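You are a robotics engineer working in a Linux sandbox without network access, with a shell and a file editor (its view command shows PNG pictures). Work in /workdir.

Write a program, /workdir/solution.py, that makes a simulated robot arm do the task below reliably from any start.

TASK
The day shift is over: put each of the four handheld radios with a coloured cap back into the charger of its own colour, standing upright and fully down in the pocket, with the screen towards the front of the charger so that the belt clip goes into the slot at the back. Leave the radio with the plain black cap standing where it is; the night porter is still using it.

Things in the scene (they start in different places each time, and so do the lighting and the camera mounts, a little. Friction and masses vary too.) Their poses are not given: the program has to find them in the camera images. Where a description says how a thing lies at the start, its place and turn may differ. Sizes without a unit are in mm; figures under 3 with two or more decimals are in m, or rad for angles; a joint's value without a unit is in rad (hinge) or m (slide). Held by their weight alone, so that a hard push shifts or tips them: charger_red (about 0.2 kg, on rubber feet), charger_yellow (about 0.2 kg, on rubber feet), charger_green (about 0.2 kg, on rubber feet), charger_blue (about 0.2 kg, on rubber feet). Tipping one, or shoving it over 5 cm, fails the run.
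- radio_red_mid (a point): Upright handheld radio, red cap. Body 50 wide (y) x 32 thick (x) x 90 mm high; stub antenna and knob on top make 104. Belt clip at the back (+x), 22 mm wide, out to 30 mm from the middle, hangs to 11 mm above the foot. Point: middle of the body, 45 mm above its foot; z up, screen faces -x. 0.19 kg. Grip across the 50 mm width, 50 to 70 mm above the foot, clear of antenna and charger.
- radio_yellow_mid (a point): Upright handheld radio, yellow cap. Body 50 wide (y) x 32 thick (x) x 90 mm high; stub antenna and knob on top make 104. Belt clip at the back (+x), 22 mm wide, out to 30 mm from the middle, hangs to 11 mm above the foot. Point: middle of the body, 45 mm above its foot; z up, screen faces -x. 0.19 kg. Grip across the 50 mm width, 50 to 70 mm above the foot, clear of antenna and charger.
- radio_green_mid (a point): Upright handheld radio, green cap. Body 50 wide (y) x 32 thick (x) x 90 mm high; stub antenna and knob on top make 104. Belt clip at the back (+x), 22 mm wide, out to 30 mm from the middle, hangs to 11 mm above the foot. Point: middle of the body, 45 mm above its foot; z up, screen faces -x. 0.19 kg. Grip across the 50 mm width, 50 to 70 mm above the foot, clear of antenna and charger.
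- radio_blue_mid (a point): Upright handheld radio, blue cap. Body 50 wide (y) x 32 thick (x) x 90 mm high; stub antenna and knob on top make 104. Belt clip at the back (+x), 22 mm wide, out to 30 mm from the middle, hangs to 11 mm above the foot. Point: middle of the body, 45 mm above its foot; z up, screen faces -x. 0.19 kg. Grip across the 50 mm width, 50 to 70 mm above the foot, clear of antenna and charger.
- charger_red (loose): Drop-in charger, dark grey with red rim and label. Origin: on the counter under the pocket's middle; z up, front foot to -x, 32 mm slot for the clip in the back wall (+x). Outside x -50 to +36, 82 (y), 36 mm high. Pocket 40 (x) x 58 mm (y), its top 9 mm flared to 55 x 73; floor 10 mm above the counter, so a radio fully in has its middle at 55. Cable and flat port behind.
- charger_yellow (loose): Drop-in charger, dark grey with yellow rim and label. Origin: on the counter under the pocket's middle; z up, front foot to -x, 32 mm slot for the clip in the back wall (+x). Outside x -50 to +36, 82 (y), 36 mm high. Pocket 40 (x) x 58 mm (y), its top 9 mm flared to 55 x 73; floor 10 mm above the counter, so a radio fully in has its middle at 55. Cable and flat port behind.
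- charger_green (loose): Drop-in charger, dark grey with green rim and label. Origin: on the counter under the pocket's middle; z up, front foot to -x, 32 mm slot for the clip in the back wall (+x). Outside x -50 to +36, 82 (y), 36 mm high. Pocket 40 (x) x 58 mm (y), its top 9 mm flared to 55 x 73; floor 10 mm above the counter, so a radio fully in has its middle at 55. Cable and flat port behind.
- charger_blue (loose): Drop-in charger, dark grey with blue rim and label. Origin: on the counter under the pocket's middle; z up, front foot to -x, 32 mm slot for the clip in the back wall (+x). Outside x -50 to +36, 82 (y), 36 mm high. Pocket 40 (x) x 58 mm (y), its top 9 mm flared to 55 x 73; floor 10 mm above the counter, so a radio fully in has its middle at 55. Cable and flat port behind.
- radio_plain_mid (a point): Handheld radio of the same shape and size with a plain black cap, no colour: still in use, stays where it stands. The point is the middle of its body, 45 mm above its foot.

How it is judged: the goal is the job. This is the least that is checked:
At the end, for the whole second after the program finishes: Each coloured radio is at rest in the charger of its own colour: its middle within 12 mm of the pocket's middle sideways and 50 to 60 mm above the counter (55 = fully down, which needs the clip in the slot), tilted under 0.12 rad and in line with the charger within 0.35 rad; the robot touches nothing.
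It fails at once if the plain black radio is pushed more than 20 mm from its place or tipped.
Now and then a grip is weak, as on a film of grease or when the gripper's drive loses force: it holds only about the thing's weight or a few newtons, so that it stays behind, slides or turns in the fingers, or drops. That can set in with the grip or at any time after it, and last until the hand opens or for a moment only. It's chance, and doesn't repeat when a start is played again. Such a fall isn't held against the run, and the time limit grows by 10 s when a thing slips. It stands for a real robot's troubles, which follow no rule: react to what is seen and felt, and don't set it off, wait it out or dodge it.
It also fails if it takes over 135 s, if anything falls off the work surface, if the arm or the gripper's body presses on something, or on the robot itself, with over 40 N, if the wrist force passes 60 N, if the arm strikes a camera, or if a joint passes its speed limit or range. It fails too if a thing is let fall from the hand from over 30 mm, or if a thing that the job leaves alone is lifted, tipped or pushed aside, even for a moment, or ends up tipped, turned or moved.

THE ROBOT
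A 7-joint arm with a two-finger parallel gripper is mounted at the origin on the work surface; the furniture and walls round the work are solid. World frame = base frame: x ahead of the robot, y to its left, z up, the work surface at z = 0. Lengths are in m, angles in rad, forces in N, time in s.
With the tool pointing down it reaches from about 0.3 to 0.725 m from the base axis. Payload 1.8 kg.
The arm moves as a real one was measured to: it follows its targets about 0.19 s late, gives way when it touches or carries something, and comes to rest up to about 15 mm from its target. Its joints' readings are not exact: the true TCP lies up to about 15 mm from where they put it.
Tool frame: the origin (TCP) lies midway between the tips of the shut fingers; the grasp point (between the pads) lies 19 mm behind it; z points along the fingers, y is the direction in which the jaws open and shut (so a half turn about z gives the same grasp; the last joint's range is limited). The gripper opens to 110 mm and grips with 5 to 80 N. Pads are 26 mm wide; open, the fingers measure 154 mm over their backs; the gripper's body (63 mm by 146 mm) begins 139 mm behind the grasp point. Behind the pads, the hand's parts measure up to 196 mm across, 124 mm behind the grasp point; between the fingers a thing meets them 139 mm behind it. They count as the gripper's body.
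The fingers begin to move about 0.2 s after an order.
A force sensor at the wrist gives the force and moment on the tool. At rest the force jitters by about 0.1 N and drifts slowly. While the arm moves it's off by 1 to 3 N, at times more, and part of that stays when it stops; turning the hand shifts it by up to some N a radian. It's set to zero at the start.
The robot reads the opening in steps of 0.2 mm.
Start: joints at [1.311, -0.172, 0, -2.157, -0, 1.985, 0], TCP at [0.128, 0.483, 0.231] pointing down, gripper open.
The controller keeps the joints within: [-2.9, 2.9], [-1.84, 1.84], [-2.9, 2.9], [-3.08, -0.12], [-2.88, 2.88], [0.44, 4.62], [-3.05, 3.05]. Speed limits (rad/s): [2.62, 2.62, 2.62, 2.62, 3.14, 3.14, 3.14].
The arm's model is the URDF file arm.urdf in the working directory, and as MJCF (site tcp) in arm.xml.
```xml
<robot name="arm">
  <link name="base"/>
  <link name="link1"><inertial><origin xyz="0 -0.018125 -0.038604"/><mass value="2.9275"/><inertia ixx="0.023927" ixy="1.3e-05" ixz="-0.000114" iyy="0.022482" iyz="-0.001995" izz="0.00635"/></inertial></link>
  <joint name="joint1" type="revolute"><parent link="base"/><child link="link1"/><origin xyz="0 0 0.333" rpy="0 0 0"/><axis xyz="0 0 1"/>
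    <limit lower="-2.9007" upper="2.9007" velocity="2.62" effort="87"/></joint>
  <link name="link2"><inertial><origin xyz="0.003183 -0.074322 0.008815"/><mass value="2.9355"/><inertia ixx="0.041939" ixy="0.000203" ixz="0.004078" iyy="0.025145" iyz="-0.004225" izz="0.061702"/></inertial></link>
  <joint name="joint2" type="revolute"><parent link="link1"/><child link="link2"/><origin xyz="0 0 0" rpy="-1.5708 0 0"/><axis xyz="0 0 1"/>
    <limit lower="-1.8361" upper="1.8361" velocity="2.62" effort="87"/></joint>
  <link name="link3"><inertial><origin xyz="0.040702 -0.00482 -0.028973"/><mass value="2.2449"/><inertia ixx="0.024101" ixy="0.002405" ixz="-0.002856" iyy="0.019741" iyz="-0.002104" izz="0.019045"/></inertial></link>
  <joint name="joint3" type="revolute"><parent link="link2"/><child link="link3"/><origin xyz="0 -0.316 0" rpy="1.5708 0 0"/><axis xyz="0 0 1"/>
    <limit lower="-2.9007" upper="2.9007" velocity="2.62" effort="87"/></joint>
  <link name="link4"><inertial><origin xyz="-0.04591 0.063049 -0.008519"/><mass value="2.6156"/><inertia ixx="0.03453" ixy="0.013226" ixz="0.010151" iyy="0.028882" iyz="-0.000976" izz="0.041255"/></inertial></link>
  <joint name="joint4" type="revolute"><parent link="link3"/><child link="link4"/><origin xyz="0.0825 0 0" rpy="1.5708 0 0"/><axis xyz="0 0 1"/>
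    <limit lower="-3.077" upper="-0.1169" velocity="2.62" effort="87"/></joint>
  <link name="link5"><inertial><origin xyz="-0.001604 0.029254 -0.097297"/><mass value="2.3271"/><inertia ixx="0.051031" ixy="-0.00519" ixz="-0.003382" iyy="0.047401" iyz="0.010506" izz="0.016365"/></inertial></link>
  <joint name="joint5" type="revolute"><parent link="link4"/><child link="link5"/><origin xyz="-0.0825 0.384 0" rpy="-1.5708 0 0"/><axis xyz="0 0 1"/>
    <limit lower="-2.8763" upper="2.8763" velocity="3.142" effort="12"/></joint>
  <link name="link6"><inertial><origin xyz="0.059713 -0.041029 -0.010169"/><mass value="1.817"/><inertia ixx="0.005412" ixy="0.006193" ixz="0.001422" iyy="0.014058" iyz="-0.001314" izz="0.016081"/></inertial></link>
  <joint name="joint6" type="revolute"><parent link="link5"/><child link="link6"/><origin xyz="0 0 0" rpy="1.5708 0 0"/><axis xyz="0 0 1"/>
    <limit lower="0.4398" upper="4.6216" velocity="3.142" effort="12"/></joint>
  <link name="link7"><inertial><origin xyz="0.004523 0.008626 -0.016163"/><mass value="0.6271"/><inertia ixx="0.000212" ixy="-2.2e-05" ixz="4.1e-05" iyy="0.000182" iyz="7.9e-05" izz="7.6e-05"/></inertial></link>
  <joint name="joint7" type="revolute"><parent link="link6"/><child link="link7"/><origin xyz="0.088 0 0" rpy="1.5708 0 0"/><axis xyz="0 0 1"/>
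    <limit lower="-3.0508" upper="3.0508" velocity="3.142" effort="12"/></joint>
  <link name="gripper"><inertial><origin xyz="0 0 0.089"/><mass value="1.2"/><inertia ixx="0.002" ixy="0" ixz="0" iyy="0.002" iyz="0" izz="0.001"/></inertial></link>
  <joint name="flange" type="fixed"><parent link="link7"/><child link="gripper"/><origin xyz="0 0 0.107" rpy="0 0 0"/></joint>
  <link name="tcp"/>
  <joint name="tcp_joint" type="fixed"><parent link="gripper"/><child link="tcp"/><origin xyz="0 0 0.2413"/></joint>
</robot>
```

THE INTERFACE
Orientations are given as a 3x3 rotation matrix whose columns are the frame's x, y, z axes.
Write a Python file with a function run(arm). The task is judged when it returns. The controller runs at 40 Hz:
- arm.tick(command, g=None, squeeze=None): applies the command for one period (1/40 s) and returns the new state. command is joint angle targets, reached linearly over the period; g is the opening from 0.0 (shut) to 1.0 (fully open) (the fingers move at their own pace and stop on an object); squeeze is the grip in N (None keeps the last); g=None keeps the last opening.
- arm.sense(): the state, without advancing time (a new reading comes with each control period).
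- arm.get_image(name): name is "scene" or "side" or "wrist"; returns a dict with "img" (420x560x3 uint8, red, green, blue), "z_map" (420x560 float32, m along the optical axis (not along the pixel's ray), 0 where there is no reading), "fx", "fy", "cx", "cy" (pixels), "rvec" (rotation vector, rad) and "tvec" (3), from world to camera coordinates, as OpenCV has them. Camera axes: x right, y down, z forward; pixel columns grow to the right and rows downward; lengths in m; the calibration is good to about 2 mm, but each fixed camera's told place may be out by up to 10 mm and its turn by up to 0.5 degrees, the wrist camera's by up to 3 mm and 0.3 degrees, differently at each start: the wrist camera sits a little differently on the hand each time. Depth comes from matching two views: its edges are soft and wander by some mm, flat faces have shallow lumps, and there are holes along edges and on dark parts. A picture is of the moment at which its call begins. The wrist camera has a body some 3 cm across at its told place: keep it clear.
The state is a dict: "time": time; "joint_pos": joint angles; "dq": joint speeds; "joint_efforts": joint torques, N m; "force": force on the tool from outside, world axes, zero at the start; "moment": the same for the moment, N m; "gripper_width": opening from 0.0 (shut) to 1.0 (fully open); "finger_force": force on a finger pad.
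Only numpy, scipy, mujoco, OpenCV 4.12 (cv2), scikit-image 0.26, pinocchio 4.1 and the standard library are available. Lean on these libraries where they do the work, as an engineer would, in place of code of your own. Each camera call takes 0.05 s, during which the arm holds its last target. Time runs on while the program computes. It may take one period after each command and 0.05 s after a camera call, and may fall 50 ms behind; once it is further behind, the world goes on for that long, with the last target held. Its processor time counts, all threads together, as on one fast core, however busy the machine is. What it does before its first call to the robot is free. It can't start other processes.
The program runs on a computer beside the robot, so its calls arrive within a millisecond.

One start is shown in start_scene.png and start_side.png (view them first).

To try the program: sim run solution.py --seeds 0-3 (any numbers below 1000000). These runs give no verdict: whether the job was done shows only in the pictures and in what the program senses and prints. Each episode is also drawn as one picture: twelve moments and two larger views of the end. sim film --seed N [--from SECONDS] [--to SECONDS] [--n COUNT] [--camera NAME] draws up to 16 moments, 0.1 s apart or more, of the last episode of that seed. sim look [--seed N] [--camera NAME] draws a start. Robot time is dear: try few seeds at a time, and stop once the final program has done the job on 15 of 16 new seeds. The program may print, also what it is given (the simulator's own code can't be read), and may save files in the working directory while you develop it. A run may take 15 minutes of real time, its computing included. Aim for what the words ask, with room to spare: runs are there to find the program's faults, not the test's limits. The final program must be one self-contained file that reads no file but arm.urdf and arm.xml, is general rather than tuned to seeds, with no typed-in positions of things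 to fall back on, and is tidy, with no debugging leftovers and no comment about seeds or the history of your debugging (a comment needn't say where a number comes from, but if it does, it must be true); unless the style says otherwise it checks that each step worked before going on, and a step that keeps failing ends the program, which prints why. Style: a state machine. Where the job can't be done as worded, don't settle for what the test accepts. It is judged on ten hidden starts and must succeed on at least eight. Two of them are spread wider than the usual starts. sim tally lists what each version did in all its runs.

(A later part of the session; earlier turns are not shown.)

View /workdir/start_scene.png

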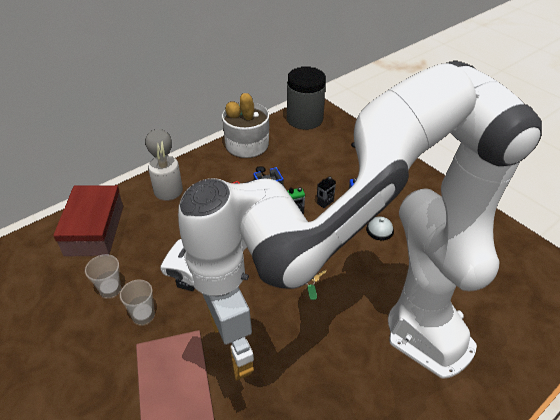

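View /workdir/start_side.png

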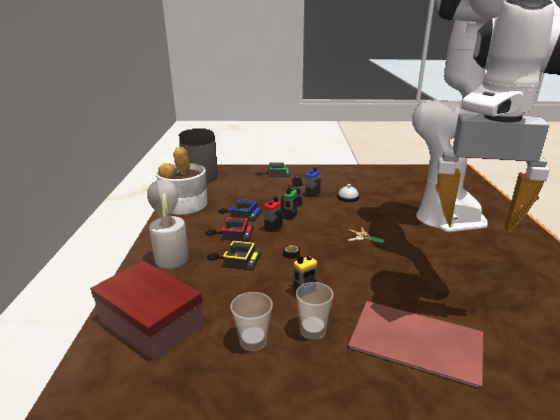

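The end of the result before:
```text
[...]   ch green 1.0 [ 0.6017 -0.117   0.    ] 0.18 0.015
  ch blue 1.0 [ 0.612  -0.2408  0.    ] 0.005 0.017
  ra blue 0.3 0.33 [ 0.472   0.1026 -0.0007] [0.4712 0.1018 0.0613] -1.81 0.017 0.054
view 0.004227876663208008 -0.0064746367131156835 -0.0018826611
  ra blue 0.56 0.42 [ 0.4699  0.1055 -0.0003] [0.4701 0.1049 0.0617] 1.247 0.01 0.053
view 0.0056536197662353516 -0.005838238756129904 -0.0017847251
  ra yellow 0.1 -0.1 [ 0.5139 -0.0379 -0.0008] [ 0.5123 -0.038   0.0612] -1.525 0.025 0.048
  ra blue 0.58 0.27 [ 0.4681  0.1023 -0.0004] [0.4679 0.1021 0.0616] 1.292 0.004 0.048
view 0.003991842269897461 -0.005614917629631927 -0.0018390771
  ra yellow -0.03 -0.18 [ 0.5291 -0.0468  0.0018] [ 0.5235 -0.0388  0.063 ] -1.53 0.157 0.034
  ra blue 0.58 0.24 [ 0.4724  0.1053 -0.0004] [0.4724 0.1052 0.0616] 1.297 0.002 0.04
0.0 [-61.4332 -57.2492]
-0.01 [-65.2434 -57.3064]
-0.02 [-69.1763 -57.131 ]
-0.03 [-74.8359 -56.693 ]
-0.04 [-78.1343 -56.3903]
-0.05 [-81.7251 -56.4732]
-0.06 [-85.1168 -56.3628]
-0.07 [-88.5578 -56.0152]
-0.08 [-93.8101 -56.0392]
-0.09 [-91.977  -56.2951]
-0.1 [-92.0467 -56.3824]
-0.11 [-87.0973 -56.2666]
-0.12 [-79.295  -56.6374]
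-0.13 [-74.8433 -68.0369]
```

```bash
cd /workdir; cat > part_job.py <<'E'


# Plan.
PAD_DEPTH = 0.019       # from the TCP back to the grasp point
GRIP_HEIGHT = 0.062     # of the grasp point above a radio's foot
SQUEEZE = 45.0
STAND_OFF = 0.095       # from a grasp back to the pose it is aimed from
CARRY_HEIGHT = 0.078    # least height of a carried radio's foot
CONTACT_FORCE = 5.0
RADIO_SCORE, RIM_SCORE = 0.3, 0.75
MAX_FAILURES = 5        # for each radio, and for the survey
SWEEPS = ((0.52, (0.9, 0.3, -0.3, -0.9)),  # radius and azimuths of the survey's viewpoints
          (0.40, (-1.1, -0.6, 0.0, 0.6, 1.1)),
          (0.60, (0.7, 0.1, -0.5)))
CELL, GRID_ORIGIN, GRID_SHAPE = 0.01, np.array([-0.2, -0.9]), (120, 180)


def hand_boxes(opening):
    """Fingers, gripper body, camera and wrist in the tool frame."""
    y = opening / 2
    fingers = [[(-.013, min(side * y, side * (y + thick)), top), (.013, max(side * y, side * (y + thick)), tip)]
               for side in (-1, 1) for thick, top, tip in ((.022, -.06, 0), (.038, -.14, -.06))]
    return np.array(fingers + [[(-.033, -.098, -.25), (.033, .098, -.135)],
                               [(.03, -.05, -.27), (.11, .05, -.2)],
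                               [(-.06, -.06, -.44), (.06, .06, -.24)]])


def grasps(radio):
    """Candidate (tool pose in the radio's frame, width gripped) pairs."""
    flips = [DOWN @ turn("z", angle) for angle in (0, np.pi)]
    if tilt_of(radio) < 0.6:
        return [(pose((0, 0, GRIP_HEIGHT - PAD_DEPTH)) @ flip, 0.05) for flip in flips]
    # A fallen radio is taken at a slant from its cap end, so that the hand can stand it up.
    options = []
    for slant, height, depth, flip in itertools.product(
            (-1.05, -0.8, -0.55, 0.55, 0.8, 1.05), (0.045, 0.06), (PAD_DEPTH, 0.007), flips):
        tool = flip @ pose((0, 0, depth))
        options += [(pose((0, 0, height)) @ turn("y", slant) @ tool, 0.05),
                    (pose((0.007, 0, height)) @ turn("x", slant) @ turn("z", np.pi / 2) @ tool, 0.046)]
    return [(grasp, width) for grasp, width in options if tilt_of(radio @ grasp @ DOWN) < 1.05]


def is_seated(radio, charger):
    local = inverse(charger) @ radio
    middle = apply(local, np.array([0, 0, 0.045]))
    return (np.hypot(*middle[:2]) < 0.009 and abs(middle[2] - 0.045 - POCKET_FLOOR) < 0.004
            and tilt_of(local) < 0.09 and abs(yaw_of(local)) < 0.25)


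def cells_of(points):
    index = np.rint((points[:, :2] - GRID_ORIGIN) / CELL).astype(int)
    return tuple(np.clip(index, 0, np.array(GRID_SHAPE) - 1).T)


def spread(heights, radius):
    size = 2 * round(radius / CELL) + 1
    return cv2.dilate(heights, cv2.getStructuringElement(cv2.MORPH_ELLIPSE, (size, size)))


class Job:
    """The state machine. Each state returns the next one, or raises StepFailed to go to recover."""

    def __init__(self, arm):
        self.robot = Robot(arm)
        self.camera_shift = 0.0
        self.view = None
        self.radios, self.chargers, self.seated = {}, {}, set()
        self.clutter = self.bare = None  # points of all other things; grid of empty counter
        self.colour = None               # the radio being worked on
        self.grasp = self.grip_width = self.gap = None
        self.held = None                 # its pose in the tool frame while it is gripped
        self.failures = dict.fromkeys(COLOURS + (None,), 0)
        self.error = None

    def run(self):
        state = self.start
        while state:
            try:
                state = state()
            except StepFailed as failure:
                self.error = f"{state.__name__} ({self.colour or 'no radio'}): {failure}"
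                self.failures[self.colour] += 1
                self.say(self.error)
                if self.failures[self.colour] > MAX_FAILURES:
                    return self.say(f"giving up, after repeated failures, at {self.error}")
                state = self.recover

    def say(self, text):
        print(f"{self.robot.state['time']:6.1f} s  {text}")

    # Looking and moving.

    def look(self):
        self.robot.settle(0.003, 0.5)
        self.robot.state = self.robot.arm.sense()
        shot = self.robot.arm.get_image("wrist")
        self.view = View(shot, self.robot.tcp(), self.robot.width, self.camera_shift)
        return self.view

    @property
    def hand(self):
        return self.view.levelled(self.robot.tcp())

    @property
    def aim(self):
        return self.view.levelled(self.robot.tcp(self.robot.target))

    def move(self, goal, speed, **options):
        return self.robot.move(self.view.told(goal), speed, **options)

    def grip_lost(self):
        return self.held is not None and self.robot.width < self.grip_width - 0.006

    def move_holding_on(self, goal, speed, **options):
        if not self.move(goal, speed, stop=self.grip_lost, **options):
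            raise StepFailed("the radio slipped out of the fingers")

    def lower(self, goal, speed):
        """Go down to the goal, or until the radio meets something."""
        rest = self.robot.force[2]
        if self.move(goal, speed, stop=lambda: self.robot.force[2] > rest + CONTACT_FORCE):
            self.robot.settle(0.002, 0.2)

    def obstacles(self, skip=None):
        return np.vstack([self.clutter] + [apply(radio, RADIO_SKIN[::3])
                                           for colour, radio in self.radios.items() if colour != skip])

    def clearance(self, hand, opening, points):
        """Room round the hand, and the radio if it holds one, up to 0.05."""
        points = points[np.abs(points[:, :2] - hand[:2, 3]).max(1) < 0.17 + 0.45 * tilt_of(hand @ DOWN)]
        room = box_distance(hand_boxes(opening), apply(inverse(hand), points)).min(initial=0.05)
        if self.held is not None:
            room = min(room, radio_distance(hand @ self.held, points).min(initial=0.05))
        return room

    def height_map(self):
        heights = np.zeros(GRID_SHAPE)
        points = self.obstacles(self.colour)
        np.maximum.at(heights, cells_of(points), points[:, 2])
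        return heights

    def route(self, start, end):
        """A way over the counter that keeps a carried radio from passing over other things."""
        heights = self.height_map()
        x, y = np.indices(GRID_SHAPE) * CELL + GRID_ORIGIN[:, None, None]
        cost = 1 + 60 * spread(heights, 0.05) + 15 * spread(heights, 0.08)
        cost += 200 * (np.maximum(0.36 - np.hypot(x, y), 0) + np.maximum(np.hypot(x, y) - 0.68, 0))
        ends = np.transpose(cells_of(np.array([start, end])))
        way = np.array(route_through_array(cost, tuple(ends[0]), tuple(ends[1]))[0]) * CELL + GRID_ORIGIN
        way = ndimage.gaussian_filter1d(np.pad(way, ((12, 12), (0, 0)), "reflect", reflect_type="odd"),
                                        3, axis=0)[12:-12]
        share = np.linspace(0, 1, 16)
        way = np.transpose([np.interp(share, np.linspace(0, 1, len(way)), column) for column in way.T])
        return way + np.linspace(start - way[0], end - way[-1], len(share))

    def travel(self, goal, speed):
        """Up, across at the lowest height that clears everything, and down to the goal."""
        start, points = self.aim, self.obstacles(self.colour if self.held is not None else None)
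        final = self.robot.posture(self.view.told(goal))
        if final is None:
            raise StepFailed("a pose is out of reach")
        if self.held is None:
            way = np.linspace(start[:2, 3], goal[:2, 3], 16)
            way *= np.maximum(0.36 / np.linalg.norm(way, axis=1, keepdims=True), 1)
        else:
            way = self.route(start[:2, 3], goal[:2, 3])
        turns = [self.view.levelled(self.robot.tcp(q))[:3, :3]
                 for q in np.linspace(self.robot.target, final, len(way))]
        opening = max(self.robot.opening, self.robot.width)
        cruise = goal[2, 3]
        for xy, R in zip(way, turns):
            while cruise < 0.35 and self.clearance(pose((*xy, cruise), R), opening, points) < 0.012:
                cruise += 0.01
        if cruise > start[2, 3] + 0.004:
            self.move_holding_on(raised(start, cruise - start[2, 3]), 0.2)
        heights = np.linspace(self.aim[2, 3], cruise, len(way)) - self.view.lift
        above = raised(goal, cruise - goal[2, 3])
        self.move_holding_on(above, speed, via=np.c_[way, heights],
                             final=self.robot.solve(self.view.told(above), final))
        if cruise > goal[2, 3] and (self.held is None or self.clearance(goal, opening, points) > 0.005):
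            self.move_holding_on(goal, 0.2)

    def see_held_radio(self):
        """Measure the radio in the fingers. Returns how far its middle has moved in them."""
        view = self.look()
        expected = view.hand @ self.held
        score, radio = view.fit_radio(self.colour, expected)
        if score < RADIO_SCORE:
            score, radio = view.best_radio(self.colour, [
                raised(expected, -slide) @ pose((0, 0, GRIP_HEIGHT)) @ turn("y", swing) @ pose((0, 0, -GRIP_HEIGHT))
                for slide in (0.012, 0.028) for swing in (-0.3, 0, 0.3)])
        if score < RADIO_SCORE or self.grip_lost():
            raise StepFailed("the radio is not where it was gripped")
        self.held = inverse(view.hand) @ radio
        return np.linalg.norm((radio - expected)[:3] @ (0, 0, 0.045, 1))

    def let_go(self):
        """Open the fingers and draw them back off the radio."""
        self.held = None
        self.robot.grip(self.grip_width + 2 * min(self.gap, 0.009), 20.0)
        self.robot.target = self.robot.q
        self.move(self.aim @ pose((0, 0, -STAND_OFF)), 0.2)

    # States.

    def start(self):
        self.camera_shift = -self.look().finger_offset()
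        return self.survey

    def survey(self):
        """Sweep the camera over the counter until every radio and charger is found."""
        self.colour = None
        views, chargers, radios = [], {}, {}

        def keep_best(fits, colour, fit, least):
            if fit[0] > fits.get(colour, (least,))[0]:
                fits[colour] = fit

        self.move(raised(self.aim, max(0.23 - self.aim[2, 3], 0)), 0.3)
        self.robot.opening = MAX_OPENING
        for radius, azimuths in SWEEPS:
            here = np.arctan2(self.aim[1, 3], self.aim[0, 3])
            for azimuth in sorted(azimuths, reverse=here > 0):
                goal = turn("z", azimuth) @ pose((radius, 0, 0.34)) @ turn("y", -0.1) @ DOWN
                self.robot.follow([self.robot.target, self.robot.posture(goal)], 0.6)
                views.append(self.look())
                for colour in COLOURS:
                    keep_best(chargers, colour, self.view.find_charger(colour), RIM_SCORE)
                    keep_best(radios, colour, self.view.find_standing_radio(colour, None), RADIO_SCORE)
            self.chargers.update({colour: fit[1] for colour, fit in chargers.items()})
            for colour in set(COLOURS) - set(radios):
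                for view in views[-len(azimuths):]:
                    keep_best(radios, colour, view.find_fallen_radio(colour, self.chargers.get(colour)), RADIO_SCORE)
            if len(radios) == len(self.chargers) == len(COLOURS):
                break
        else:
            raise StepFailed("not found: " + ", ".join(
                [f"{colour} radio" for colour in COLOURS if colour not in radios]
                + [f"{colour} charger" for colour in COLOURS if colour not in self.chargers]))
        self.radios = {colour: fit[1] for colour, fit in radios.items()}
        self.seated = {colour for colour in self.seated
                       if np.linalg.norm((self.radios[colour] - self.chargers[colour])[:2, 3]) < 0.02
                       and tilt_of(self.radios[colour]) < 0.15}
        self.map_clutter(views)
        return self.choose

    def map_clutter(self, views):
        points = np.vstack([view.things[::2] for view in views])
        points = points[(np.hypot(*points[:, :2].T) > 0.2) & (points[:, 2] < 0.3)]
        _, first, count = np.unique(np.rint(points / 0.006) @ (1e6, 1e3, 1), return_index=True, return_counts=True)
        points = points[first[count > 1]]
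        for radio in self.radios.values():
            points = points[radio_distance(radio, points) > 0.016]
        self.clutter = np.vstack([points] + [apply(charger, box_skin(CHARGER_BOX, 0.012)[0])
                                             for charger in self.chargers.values()])
        self.bare = np.zeros(GRID_SHAPE, bool)
        for view in views:
            self.bare[cells_of(view.points[view.sharp & (np.abs(view.height) < 0.003)])] = True

    def plan_grasp(self, colour):
        """The best (merit, grasp, width, gap beside each pad) for a radio, or None."""
        radio, points = self.radios[colour], self.obstacles(colour)
        points = points[points[:, 2] > min(0.03, (radio @ (0, 0, 0.045, 1))[2] - 0.02)]
        seat = raised(self.chargers[colour], POCKET_FLOOR)
        options = []
        for grasp, width in grasps(radio):
            hand = radio @ grasp
            if apply(hand, box_corners(hand_boxes(width + 0.02)))[:, 2].min() < 0.003:
                continue
            effort = awkwardness(self.robot.posture(hand))
            if tilt_of(radio) < 0.6:
                effort += awkwardness(self.robot.posture(seat @ grasp)) + 0.1 * (grasp[0, 0] < 0)
            room = self.clearance(hand, width, points)
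            if np.isfinite(effort) and room > 0.002:
                options.append((min(room, 0.022) - 0.004 * effort, grasp, width, np.clip(0.55 * room, 0.005, 0.013)))
        return max(options, key=lambda option: option[0], default=None)

    def choose(self):
        """Pick the next radio: one with room round it, and near the hand."""
        self.colour = None
        waiting = [colour for colour in COLOURS if colour not in self.seated]
        if not waiting:
            return self.finish
        plans = {colour: plan for colour in waiting if (plan := self.plan_grasp(colour))}
        if not plans:
            raise StepFailed(f"there is no room to grip: {', '.join(waiting)}")
        here = self.aim[:2, 3]
        self.colour = max(plans, key=lambda colour: plans[colour][0]
                          - 0.01 * np.linalg.norm(self.radios[colour][:2, 3] - here))
        _, self.grasp, self.grip_width, self.gap = plans[self.colour]
        return self.approach

    def approach(self):
        """Bring the open hand over the radio and correct its aim from there."""
        back = self.grasp @ pose((0, 0, -STAND_OFF))
        self.robot.opening = max(self.grip_width + 2 * self.gap, 0.075)
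        self.travel(self.radios[self.colour] @ back, 0.45)
        for _ in range(3):
            view, known = self.look(), self.radios[self.colour]
            score, radio = view.best_radio(self.colour, [known, known @ turn("z", np.pi)])
            if score < RADIO_SCORE:
                raise StepFailed("the radio is not where it was last seen")
            self.radios[self.colour] = radio
            error = pose_error(radio @ back, view.hand)
            if np.linalg.norm(error[3:]) > 0.5:
                return self.choose
            self.robot.opening = self.grip_width + 2 * self.gap
            self.move(radio @ back, 0.1)
            if np.linalg.norm(error[:3]) < 0.012 and np.linalg.norm(error[3:]) < 0.1:
                return self.take
        raise StepFailed("the hand does not come to rest over the radio")

    def take(self):
        """Grip the radio, and lift it a little to see that it comes along."""
        self.robot.settle(0.0015, 0.4)
        rest = self.robot.force
        if not self.move(self.radios[self.colour] @ self.grasp, 0.12,
                         stop=lambda: np.linalg.norm(self.robot.force - rest) > 7):
            raise StepFailed("the fingers met something on the way down")
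        self.robot.settle(0.0015, 0.3)
        self.robot.grip(0.0, SQUEEZE)
        self.held = inverse(self.hand) @ self.radios[self.colour]
        if abs(self.robot.width - self.grip_width) > 0.006:
            raise StepFailed(f"the fingers closed to {self.robot.width * 1000:.0f} mm")
        self.move_holding_on(raised(self.aim, 0.018), 0.08)
        if self.see_held_radio() > 0.009:
            raise StepFailed("the radio slid in the fingers as it was lifted")
        return self.carry if tilt_of(self.held @ DOWN) < 0.4 else self.stand_up

    def stand_up(self):
        """Turn a fallen radio upright on an empty spot, to be gripped afresh from above."""
        room = ndimage.distance_transform_edt(
            ndimage.binary_closing(self.bare, iterations=2) & (self.height_map() == 0)) * CELL
        spots = np.argwhere(room > 0.04) * CELL + GRID_ORIGIN
        spots = spots[np.abs(np.linalg.norm(spots, axis=1) - 0.52) < 0.12]
        merit = np.minimum(room[cells_of(spots)], 0.09) - 0.08 * np.linalg.norm(spots - self.aim[:2, 3], axis=1)
        points, options = self.obstacles(self.colour), []
        for _ in range(min(5, len(spots))):
            spot = spots[merit.argmax()]
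            for yaw in np.arange(8) * np.pi / 4:
                hand = upright(spot, yaw) @ inverse(self.held)
                q = self.robot.posture(hand)
                if q is not None and (clear := self.clearance(hand, MAX_OPENING, points)) > 0.012:
                    effort = 2 * awkwardness(q) + np.abs(q - self.robot.target).max()
                    options.append((merit.max() + min(clear, 0.03) - 0.008 * effort, upright(spot, yaw)))
            merit[np.linalg.norm(spots - spot, axis=1) < 0.06] = -1
        if not options:
            raise StepFailed("there is no empty spot to stand the radio on")
        place = max(options, key=lambda option: option[0])[1]
        self.move_holding_on(raised(self.aim, 0.06), 0.15)
        self.travel(raised(place, 0.05) @ inverse(self.held), 0.25)
        self.see_held_radio()
        self.move_holding_on(raised(place, 0.03) @ inverse(self.held), 0.1)
        self.lower(raised(place, -0.003) @ inverse(self.held), 0.05)
        self.radios[self.colour] = place
        self.let_go()
        return self.choose

    def carry(self):
        self.travel(raised(self.chargers[self.colour], CARRY_HEIGHT) @ inverse(self.held), 0.3)
        return self.insert

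    def insert(self):
        """Line the radio up with the pocket, both seen in one picture, and lower it in."""
        for _ in range(3):
            self.see_held_radio()
            share, charger = self.view.fit_charger(self.colour, self.chargers[self.colour])
            if share < 0.15:
                raise StepFailed("the charger is not where it was last seen")
            self.chargers[self.colour] = charger
            self.move_holding_on(raised(charger, RIM_HEIGHT + 0.012) @ inverse(self.held), 0.1)
            self.robot.settle()
            self.lower(raised(charger, POCKET_FLOOR - 0.003) @ inverse(self.held), 0.05)
            if (self.hand @ self.held)[2, 3] < POCKET_FLOOR + 0.005:
                self.let_go()
                return self.verify
            self.say(f"the {self.colour} radio stopped short of the pocket's floor")
            self.move_holding_on(raised(charger, CARRY_HEIGHT) @ inverse(self.held), 0.1)
        raise StepFailed("the radio does not go down into the pocket")

    def verify(self):
        view, charger = self.look(), self.chargers[self.colour]
        share, seen = view.fit_charger(self.colour, charger)
        if share > 0.2:
            charger = self.chargers[self.colour] = seen
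        score, radio = view.fit_radio(self.colour, raised(charger, POCKET_FLOOR))
        if score < RADIO_SCORE or not is_seated(radio, charger):
            raise StepFailed("the radio is not seated")
        self.radios[self.colour] = radio
        self.seated.add(self.colour)
        self.say(f"the {self.colour} radio is in its charger")
        return self.choose

    def recover(self):
        """Set down whatever is in the fingers, back off, and find the radio again."""
        if self.held is not None:
            self.robot.settle(0.003, 0.4)
            if self.robot.width > 0.01:
                slid = 0.055 if self.grip_lost() else 0.0
                lowest = apply(self.hand @ self.held, box_corners(RADIO_BOXES))[:, 2].min() - slid
                self.lower(raised(self.aim, -max(lowest + 0.003, 0)), 0.06)
            self.let_go()
        elif self.aim[2, 3] < 0.13:
            self.move(self.aim @ pose((0, 0, -STAND_OFF)), 0.15)
        if self.colour is not None:
            score, radio = self.look().find_standing_radio(self.colour, self.chargers[self.colour])
            if score > RADIO_SCORE:
                self.radios[self.colour] = radio
                return self.verify if is_seated(radio, self.chargers[self.colour]) else self.choose
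        return self.survey

    def finish(self):
        self.move(raised(self.aim, 0.04), 0.2)
        self.robot.settle(0.003, 0.3)
        self.say("all four radios are in their chargers")


def run(arm):
    Job(arm).run()
E
cat > part_dev.py <<'E'


import pickle,time as _t,functools
_run=run
class Rec:
    def __init__(s,a): s.a=a;s.ims=[];s.log=[];s.tag=''
    def sense(s): return s.a.sense()
    def tick(s,c,g=None,sq=None):
        r=s.a.tick(c,g,sq);s.log.append((c,g,r,s.job.robot.target if hasattr(s,'job') else c,s.tag));return r
    def get_image(s,n):
        st=s.a.sense();im=s.a.get_image(n);s.ims.append(dict(im,s=st,tag=s.tag,colour=s.job.colour,shift=s.job.camera_shift));return im
VERB=True
def run(arm):
    np.set_printoptions(precision=4,suppress=True,linewidth=200)
    a=Rec(arm);j=Job(a);a.job=j;ev=[]
    def note(x): ev.append(f"{j.robot.state['time']:6.2f} {x}")
    def wrap(n):
        f=getattr(j,n)
        @functools.wraps(f)
        def g():
            a.tag=n;note(f'>{n} {j.colour}');return f()
        setattr(j,n,g)
    for n in 'survey choose approach take stand_up carry insert verify recover finish'.split(): wrap(n)
    f1=j.see_held_radio
    def g1():
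        d=f1();note(f'  held d={d*1e3:.1f} p={j.held[:3,3]*1e3} tilt={tilt_of(j.held@DOWN):.3f} w={j.robot.width*1e3:.1f} sc={j.view.radio_score(j.colour,j.view.hand@j.held):.2f}');return d
    j.see_held_radio=g1
    f2=j.lower
    def g2(goal,sp):
        n=len(a.log);r=j.robot.force;f2(goal,sp);F=np.array([x[2]['force'] for x in a.log[n:]])-r
        note(f'  lower err={pose_error(goal,j.hand)*1e3} Fmax={np.abs(F).max(0).round(1)} Fend={F[-1].round(1)}')
    j.lower=g2
    f3=j.verify
    @functools.wraps(f3)
    def g3():
        old=j.chargers[j.colour];r=f3();c=j.chargers[j.colour];l=inverse(c)@j.radios[j.colour]
        note(f'  seat {l[:3,3]*1e3} tilt={tilt_of(l):.3f} yaw={yaw_of(l):.3f} chmove={(c-old)[:2,3]*1e3} share={j.view.fit_charger(j.colour,c)[0]:.2f} sc={j.view.radio_score(j.colour,j.radios[j.colour]):.2f}');return r
    j.verify=g3
    f4=j.take
    @functools.wraps(f4)
    def g4():
        r=j.radios[j.colour];note(f'  radio {r[:3,3]} yaw={yaw_of(r):.2f} tilt={tilt_of(r):.3f} gap={j.gap:.4f} flip={j.grasp[0,0]:.1f} sc={j.view.radio_score(j.colour,r):.2f} q={j.robot.q.round(2)}');return f4()
    j.take=g4
    if 'hook' in globals(): hook(j,a,note)
    try: j.run()
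    finally:
        key=f"{int(_t.time())%100000}"
        open(f'd/{key}.txt','w').write('\n'.join(ev)+'\n')
        pickle.dump((a.ims,a.log),open(f'd/{key}.pkl','wb'));print('saved',key)
E
cat > mk.sh <<'E'
cat part_head.py part_robot.py part_see.py part_job.py > solution.py; cat solution.py part_dev.py > dev.py
E
sh mk.sh; sim run dev.py --seeds 0; cat d/*.txt
```

```text
seed 0: stopped at 135.01 s: out of time (135.01 s, 10.86 s of it while the program computed)
  peaks (forces smoothed over 0.04 s; joint_speed as a share of its limit): {'wrist_N': 5.39, 'joint_speed': 0.65}
  printed:
    Traceback (most recent call last):
      File "/workdir/dev.py", line 945, in run
        try: j.run()
             ~~~~~^^
      File "/workdir/dev.py", line 560, in run
        state = state()
      File "/workdir/dev.py", line 921, in g
        a.tag=n;note(f'>{n} {j.colour}');return f()
                                                ~^^
      File "/workdir/dev.py", line 707, in survey
        views.append(self.look())
                     ~~~~~~~~~^^
      File "/workdir/dev.py", line 575, in look
        self.robot.settle(0.003, 0.5)
        ~~~~~~~~~~~~~~~~~^^^^^^^^^^^^
      File "/workdir/dev.py", line 222, in settle
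        self.step()
        ~~~~~~~~~^^
      File "/workdir/dev.py", line 170, in step
        self.state = self.arm.tick(command, self.opening / MAX_OPENING, self.squeeze)
                     ~~~~~~~~~~~~~^^^^^^^^^^^^^^^^^^^^^^^^^^^^^^^^^^^^^^^^^^^^^^^^^^^
      File "/workdir/dev.py", line 909, in tick
        r=s.a.tick(c,g,sq);s.log.append((c,g,r,s.job.robot.target if hasattr(s,'job') else c,s.tag));return r
    Over: ended
    
    During handling of the above exception, another exception occurred:
    
    Traceback (most recent call last):
      File "/workdir/dev.py", line 949, in run
        pickle.dump((a.ims,a.log),open(f'd/{key}.pkl','wb'));print('saved',key)
        ~~~~~~~~~~~^^^^^^^^^^^^^^^^^^^^^^^^^^^^^^^^^^^^^^^^^
    OSError: [Errno 27] File too large
      20.6 s  the red radio is in its charger
      32.9 s  verify (yellow): the radio is not seated
      33.0 s  the yellow radio is in its charger
      48.9 s  verify (green): the radio is not seated
      69.5 s  survey (no radio): not found: red radio, yellow radio, green radio
      90.0 s  survey (no radio): not found: red radio, green radio
     111.2 s  survey (no radio): not found: red radio, yellow radio, green radio
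     132.3 s  survey (no radio): not found: red radio, yellow radio
seed 0 drawn, picture: /workdir/pics/film_2_0.png
1 run
  0.03 >survey None
  6.42 >choose None
  6.42 >approach red
  9.22   radio [ 0.5788 -0.0605 -0.0002] yaw=-0.40 tilt=0.007 gap=0.0130 flip=1.0 sc=0.59 q=[-0.11  0.12  0.   -2.04 -0.03  2.2   0.31]
  9.22 >take red
 12.62   held d=0.7 p=[ 1.1166 -1.4222 42.1124] tilt=0.010 w=47.9 sc=0.61
 12.62 >carry red
 15.19 >insert red
 15.57   held d=0.9 p=[ 0.9246 -0.2398 42.1845] tilt=0.005 w=47.9 sc=0.62
 18.54   lower err=[-0.4245  0.197  -2.7507  0.9254  0.2832 -0.0783] Fmax=[ 1.6  2.3 11.8] Fend=[-1.6 -2.3 11.8]
 20.19 >verify red
 20.57   seat [ 6.4454  6.3195 10.4232] tilt=0.076 yaw=-0.002 chmove=[-0.6404 -0.2786] share=0.75 sc=0.41
 20.57 >choose red
 20.57 >approach yellow
 22.74   radio [ 0.5282  0.124  -0.0002] yaw=-2.06 tilt=0.010 gap=0.0130 flip=1.0 sc=0.61 q=[ 0.23 -0.    0.01 -2.21 -0.01  2.24  2.31]
 22.74 >take yellow
 25.64   held d=1.4 p=[-0.7189 -1.624  42.5508] tilt=0.009 w=47.9 sc=0.57
 25.64 >carry yellow
 28.24 >insert yellow
 28.27   held d=1.2 p=[-1.2279  0.0847 42.6062] tilt=0.003 w=47.9 sc=0.63
 31.19   lower err=[ 0.7787  0.7475 -2.8668  1.4949 -1.5851  1.2161] Fmax=[0.7 1.5 8.1] Fend=[ 0.1 -1.5  8.1]
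 32.84 >verify yellow
 32.87 >recover yellow
 32.94 >verify yellow
 33.02   seat [ 2.6564  6.5755 10.5236] tilt=0.064 yaw=0.005 chmove=[-0.0616  0.085 ] share=0.76 sc=0.40
 33.02 >choose yellow
 33.02 >approach green
 35.94   radio [ 0.3296  0.3825 -0.0002] yaw=-1.91 tilt=0.013 gap=0.0130 flip=1.0 sc=0.60 q=[ 0.86 -0.11  0.01 -2.33 -0.01  2.26  2.79]
 35.94 >take green
 39.34   held d=1.3 p=[-1.5852 -1.1618 41.744 ] tilt=0.006 w=47.9 sc=0.61
 39.34 >carry green
 43.37 >insert green
 43.84   held d=0.6 p=[-1.9399 -1.244  41.9078] tilt=0.002 w=47.9 sc=0.57
 46.82   lower err=[ 0.0764 -0.2991 -2.9007 -0.6082 -0.0425 -0.7809] Fmax=[1.1 0.7 9.2] Fend=[-1.1 -0.2  9.2]
 48.47 >verify green
 48.87 >recover green
 48.94 >survey green
 69.54 >recover None
 69.54 >survey None
 90.02 >recover None
 90.02 >survey None
111.24 >recover None
111.24 >survey None
132.27 >recover None
132.27 >survey None
```

View /workdir/pics/film_2_0.png

```bash
cd /workdir; ls -la d; sim film --seed 0 --from 17.5 --to 20.5 --n 12 --camera wrist
```

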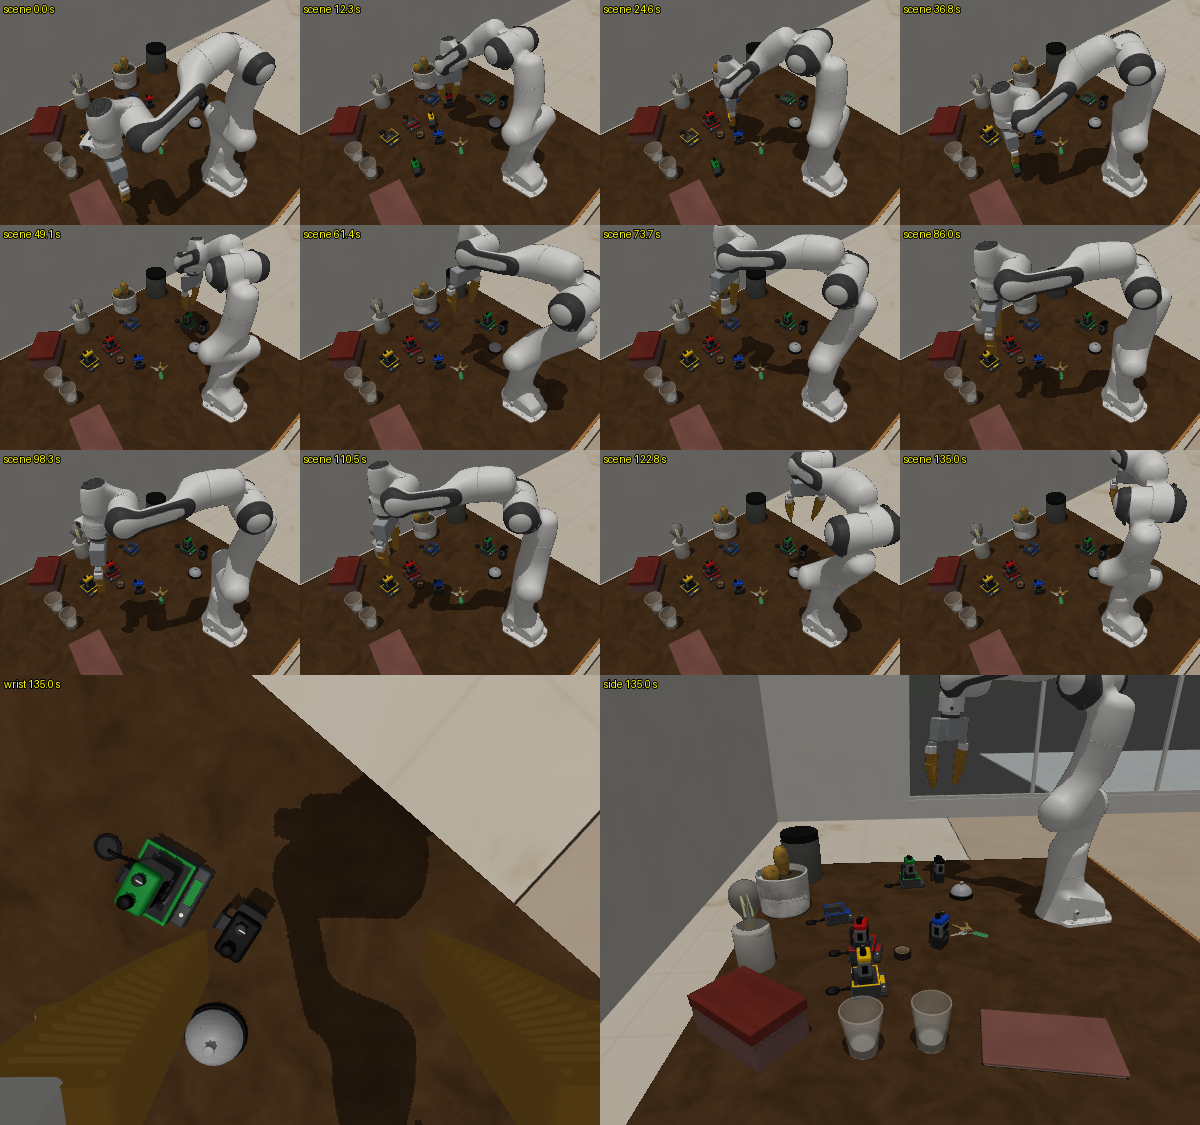

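```text
total 83656
drwxr-xr-x 2 agent agent     4096 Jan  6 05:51 .
drwxr-xr-x 4 agent agent     4096 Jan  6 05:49 ..
-rw-r--r-- 1 agent agent 67108864 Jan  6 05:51 14672.pkl
-rw-r--r-- 1 agent agent     2036 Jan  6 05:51 14672.txt
-rw-r--r-- 1 agent agent 18540037 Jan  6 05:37 probe.pkl
picture: /workdir/pics/part_0_0.png
```

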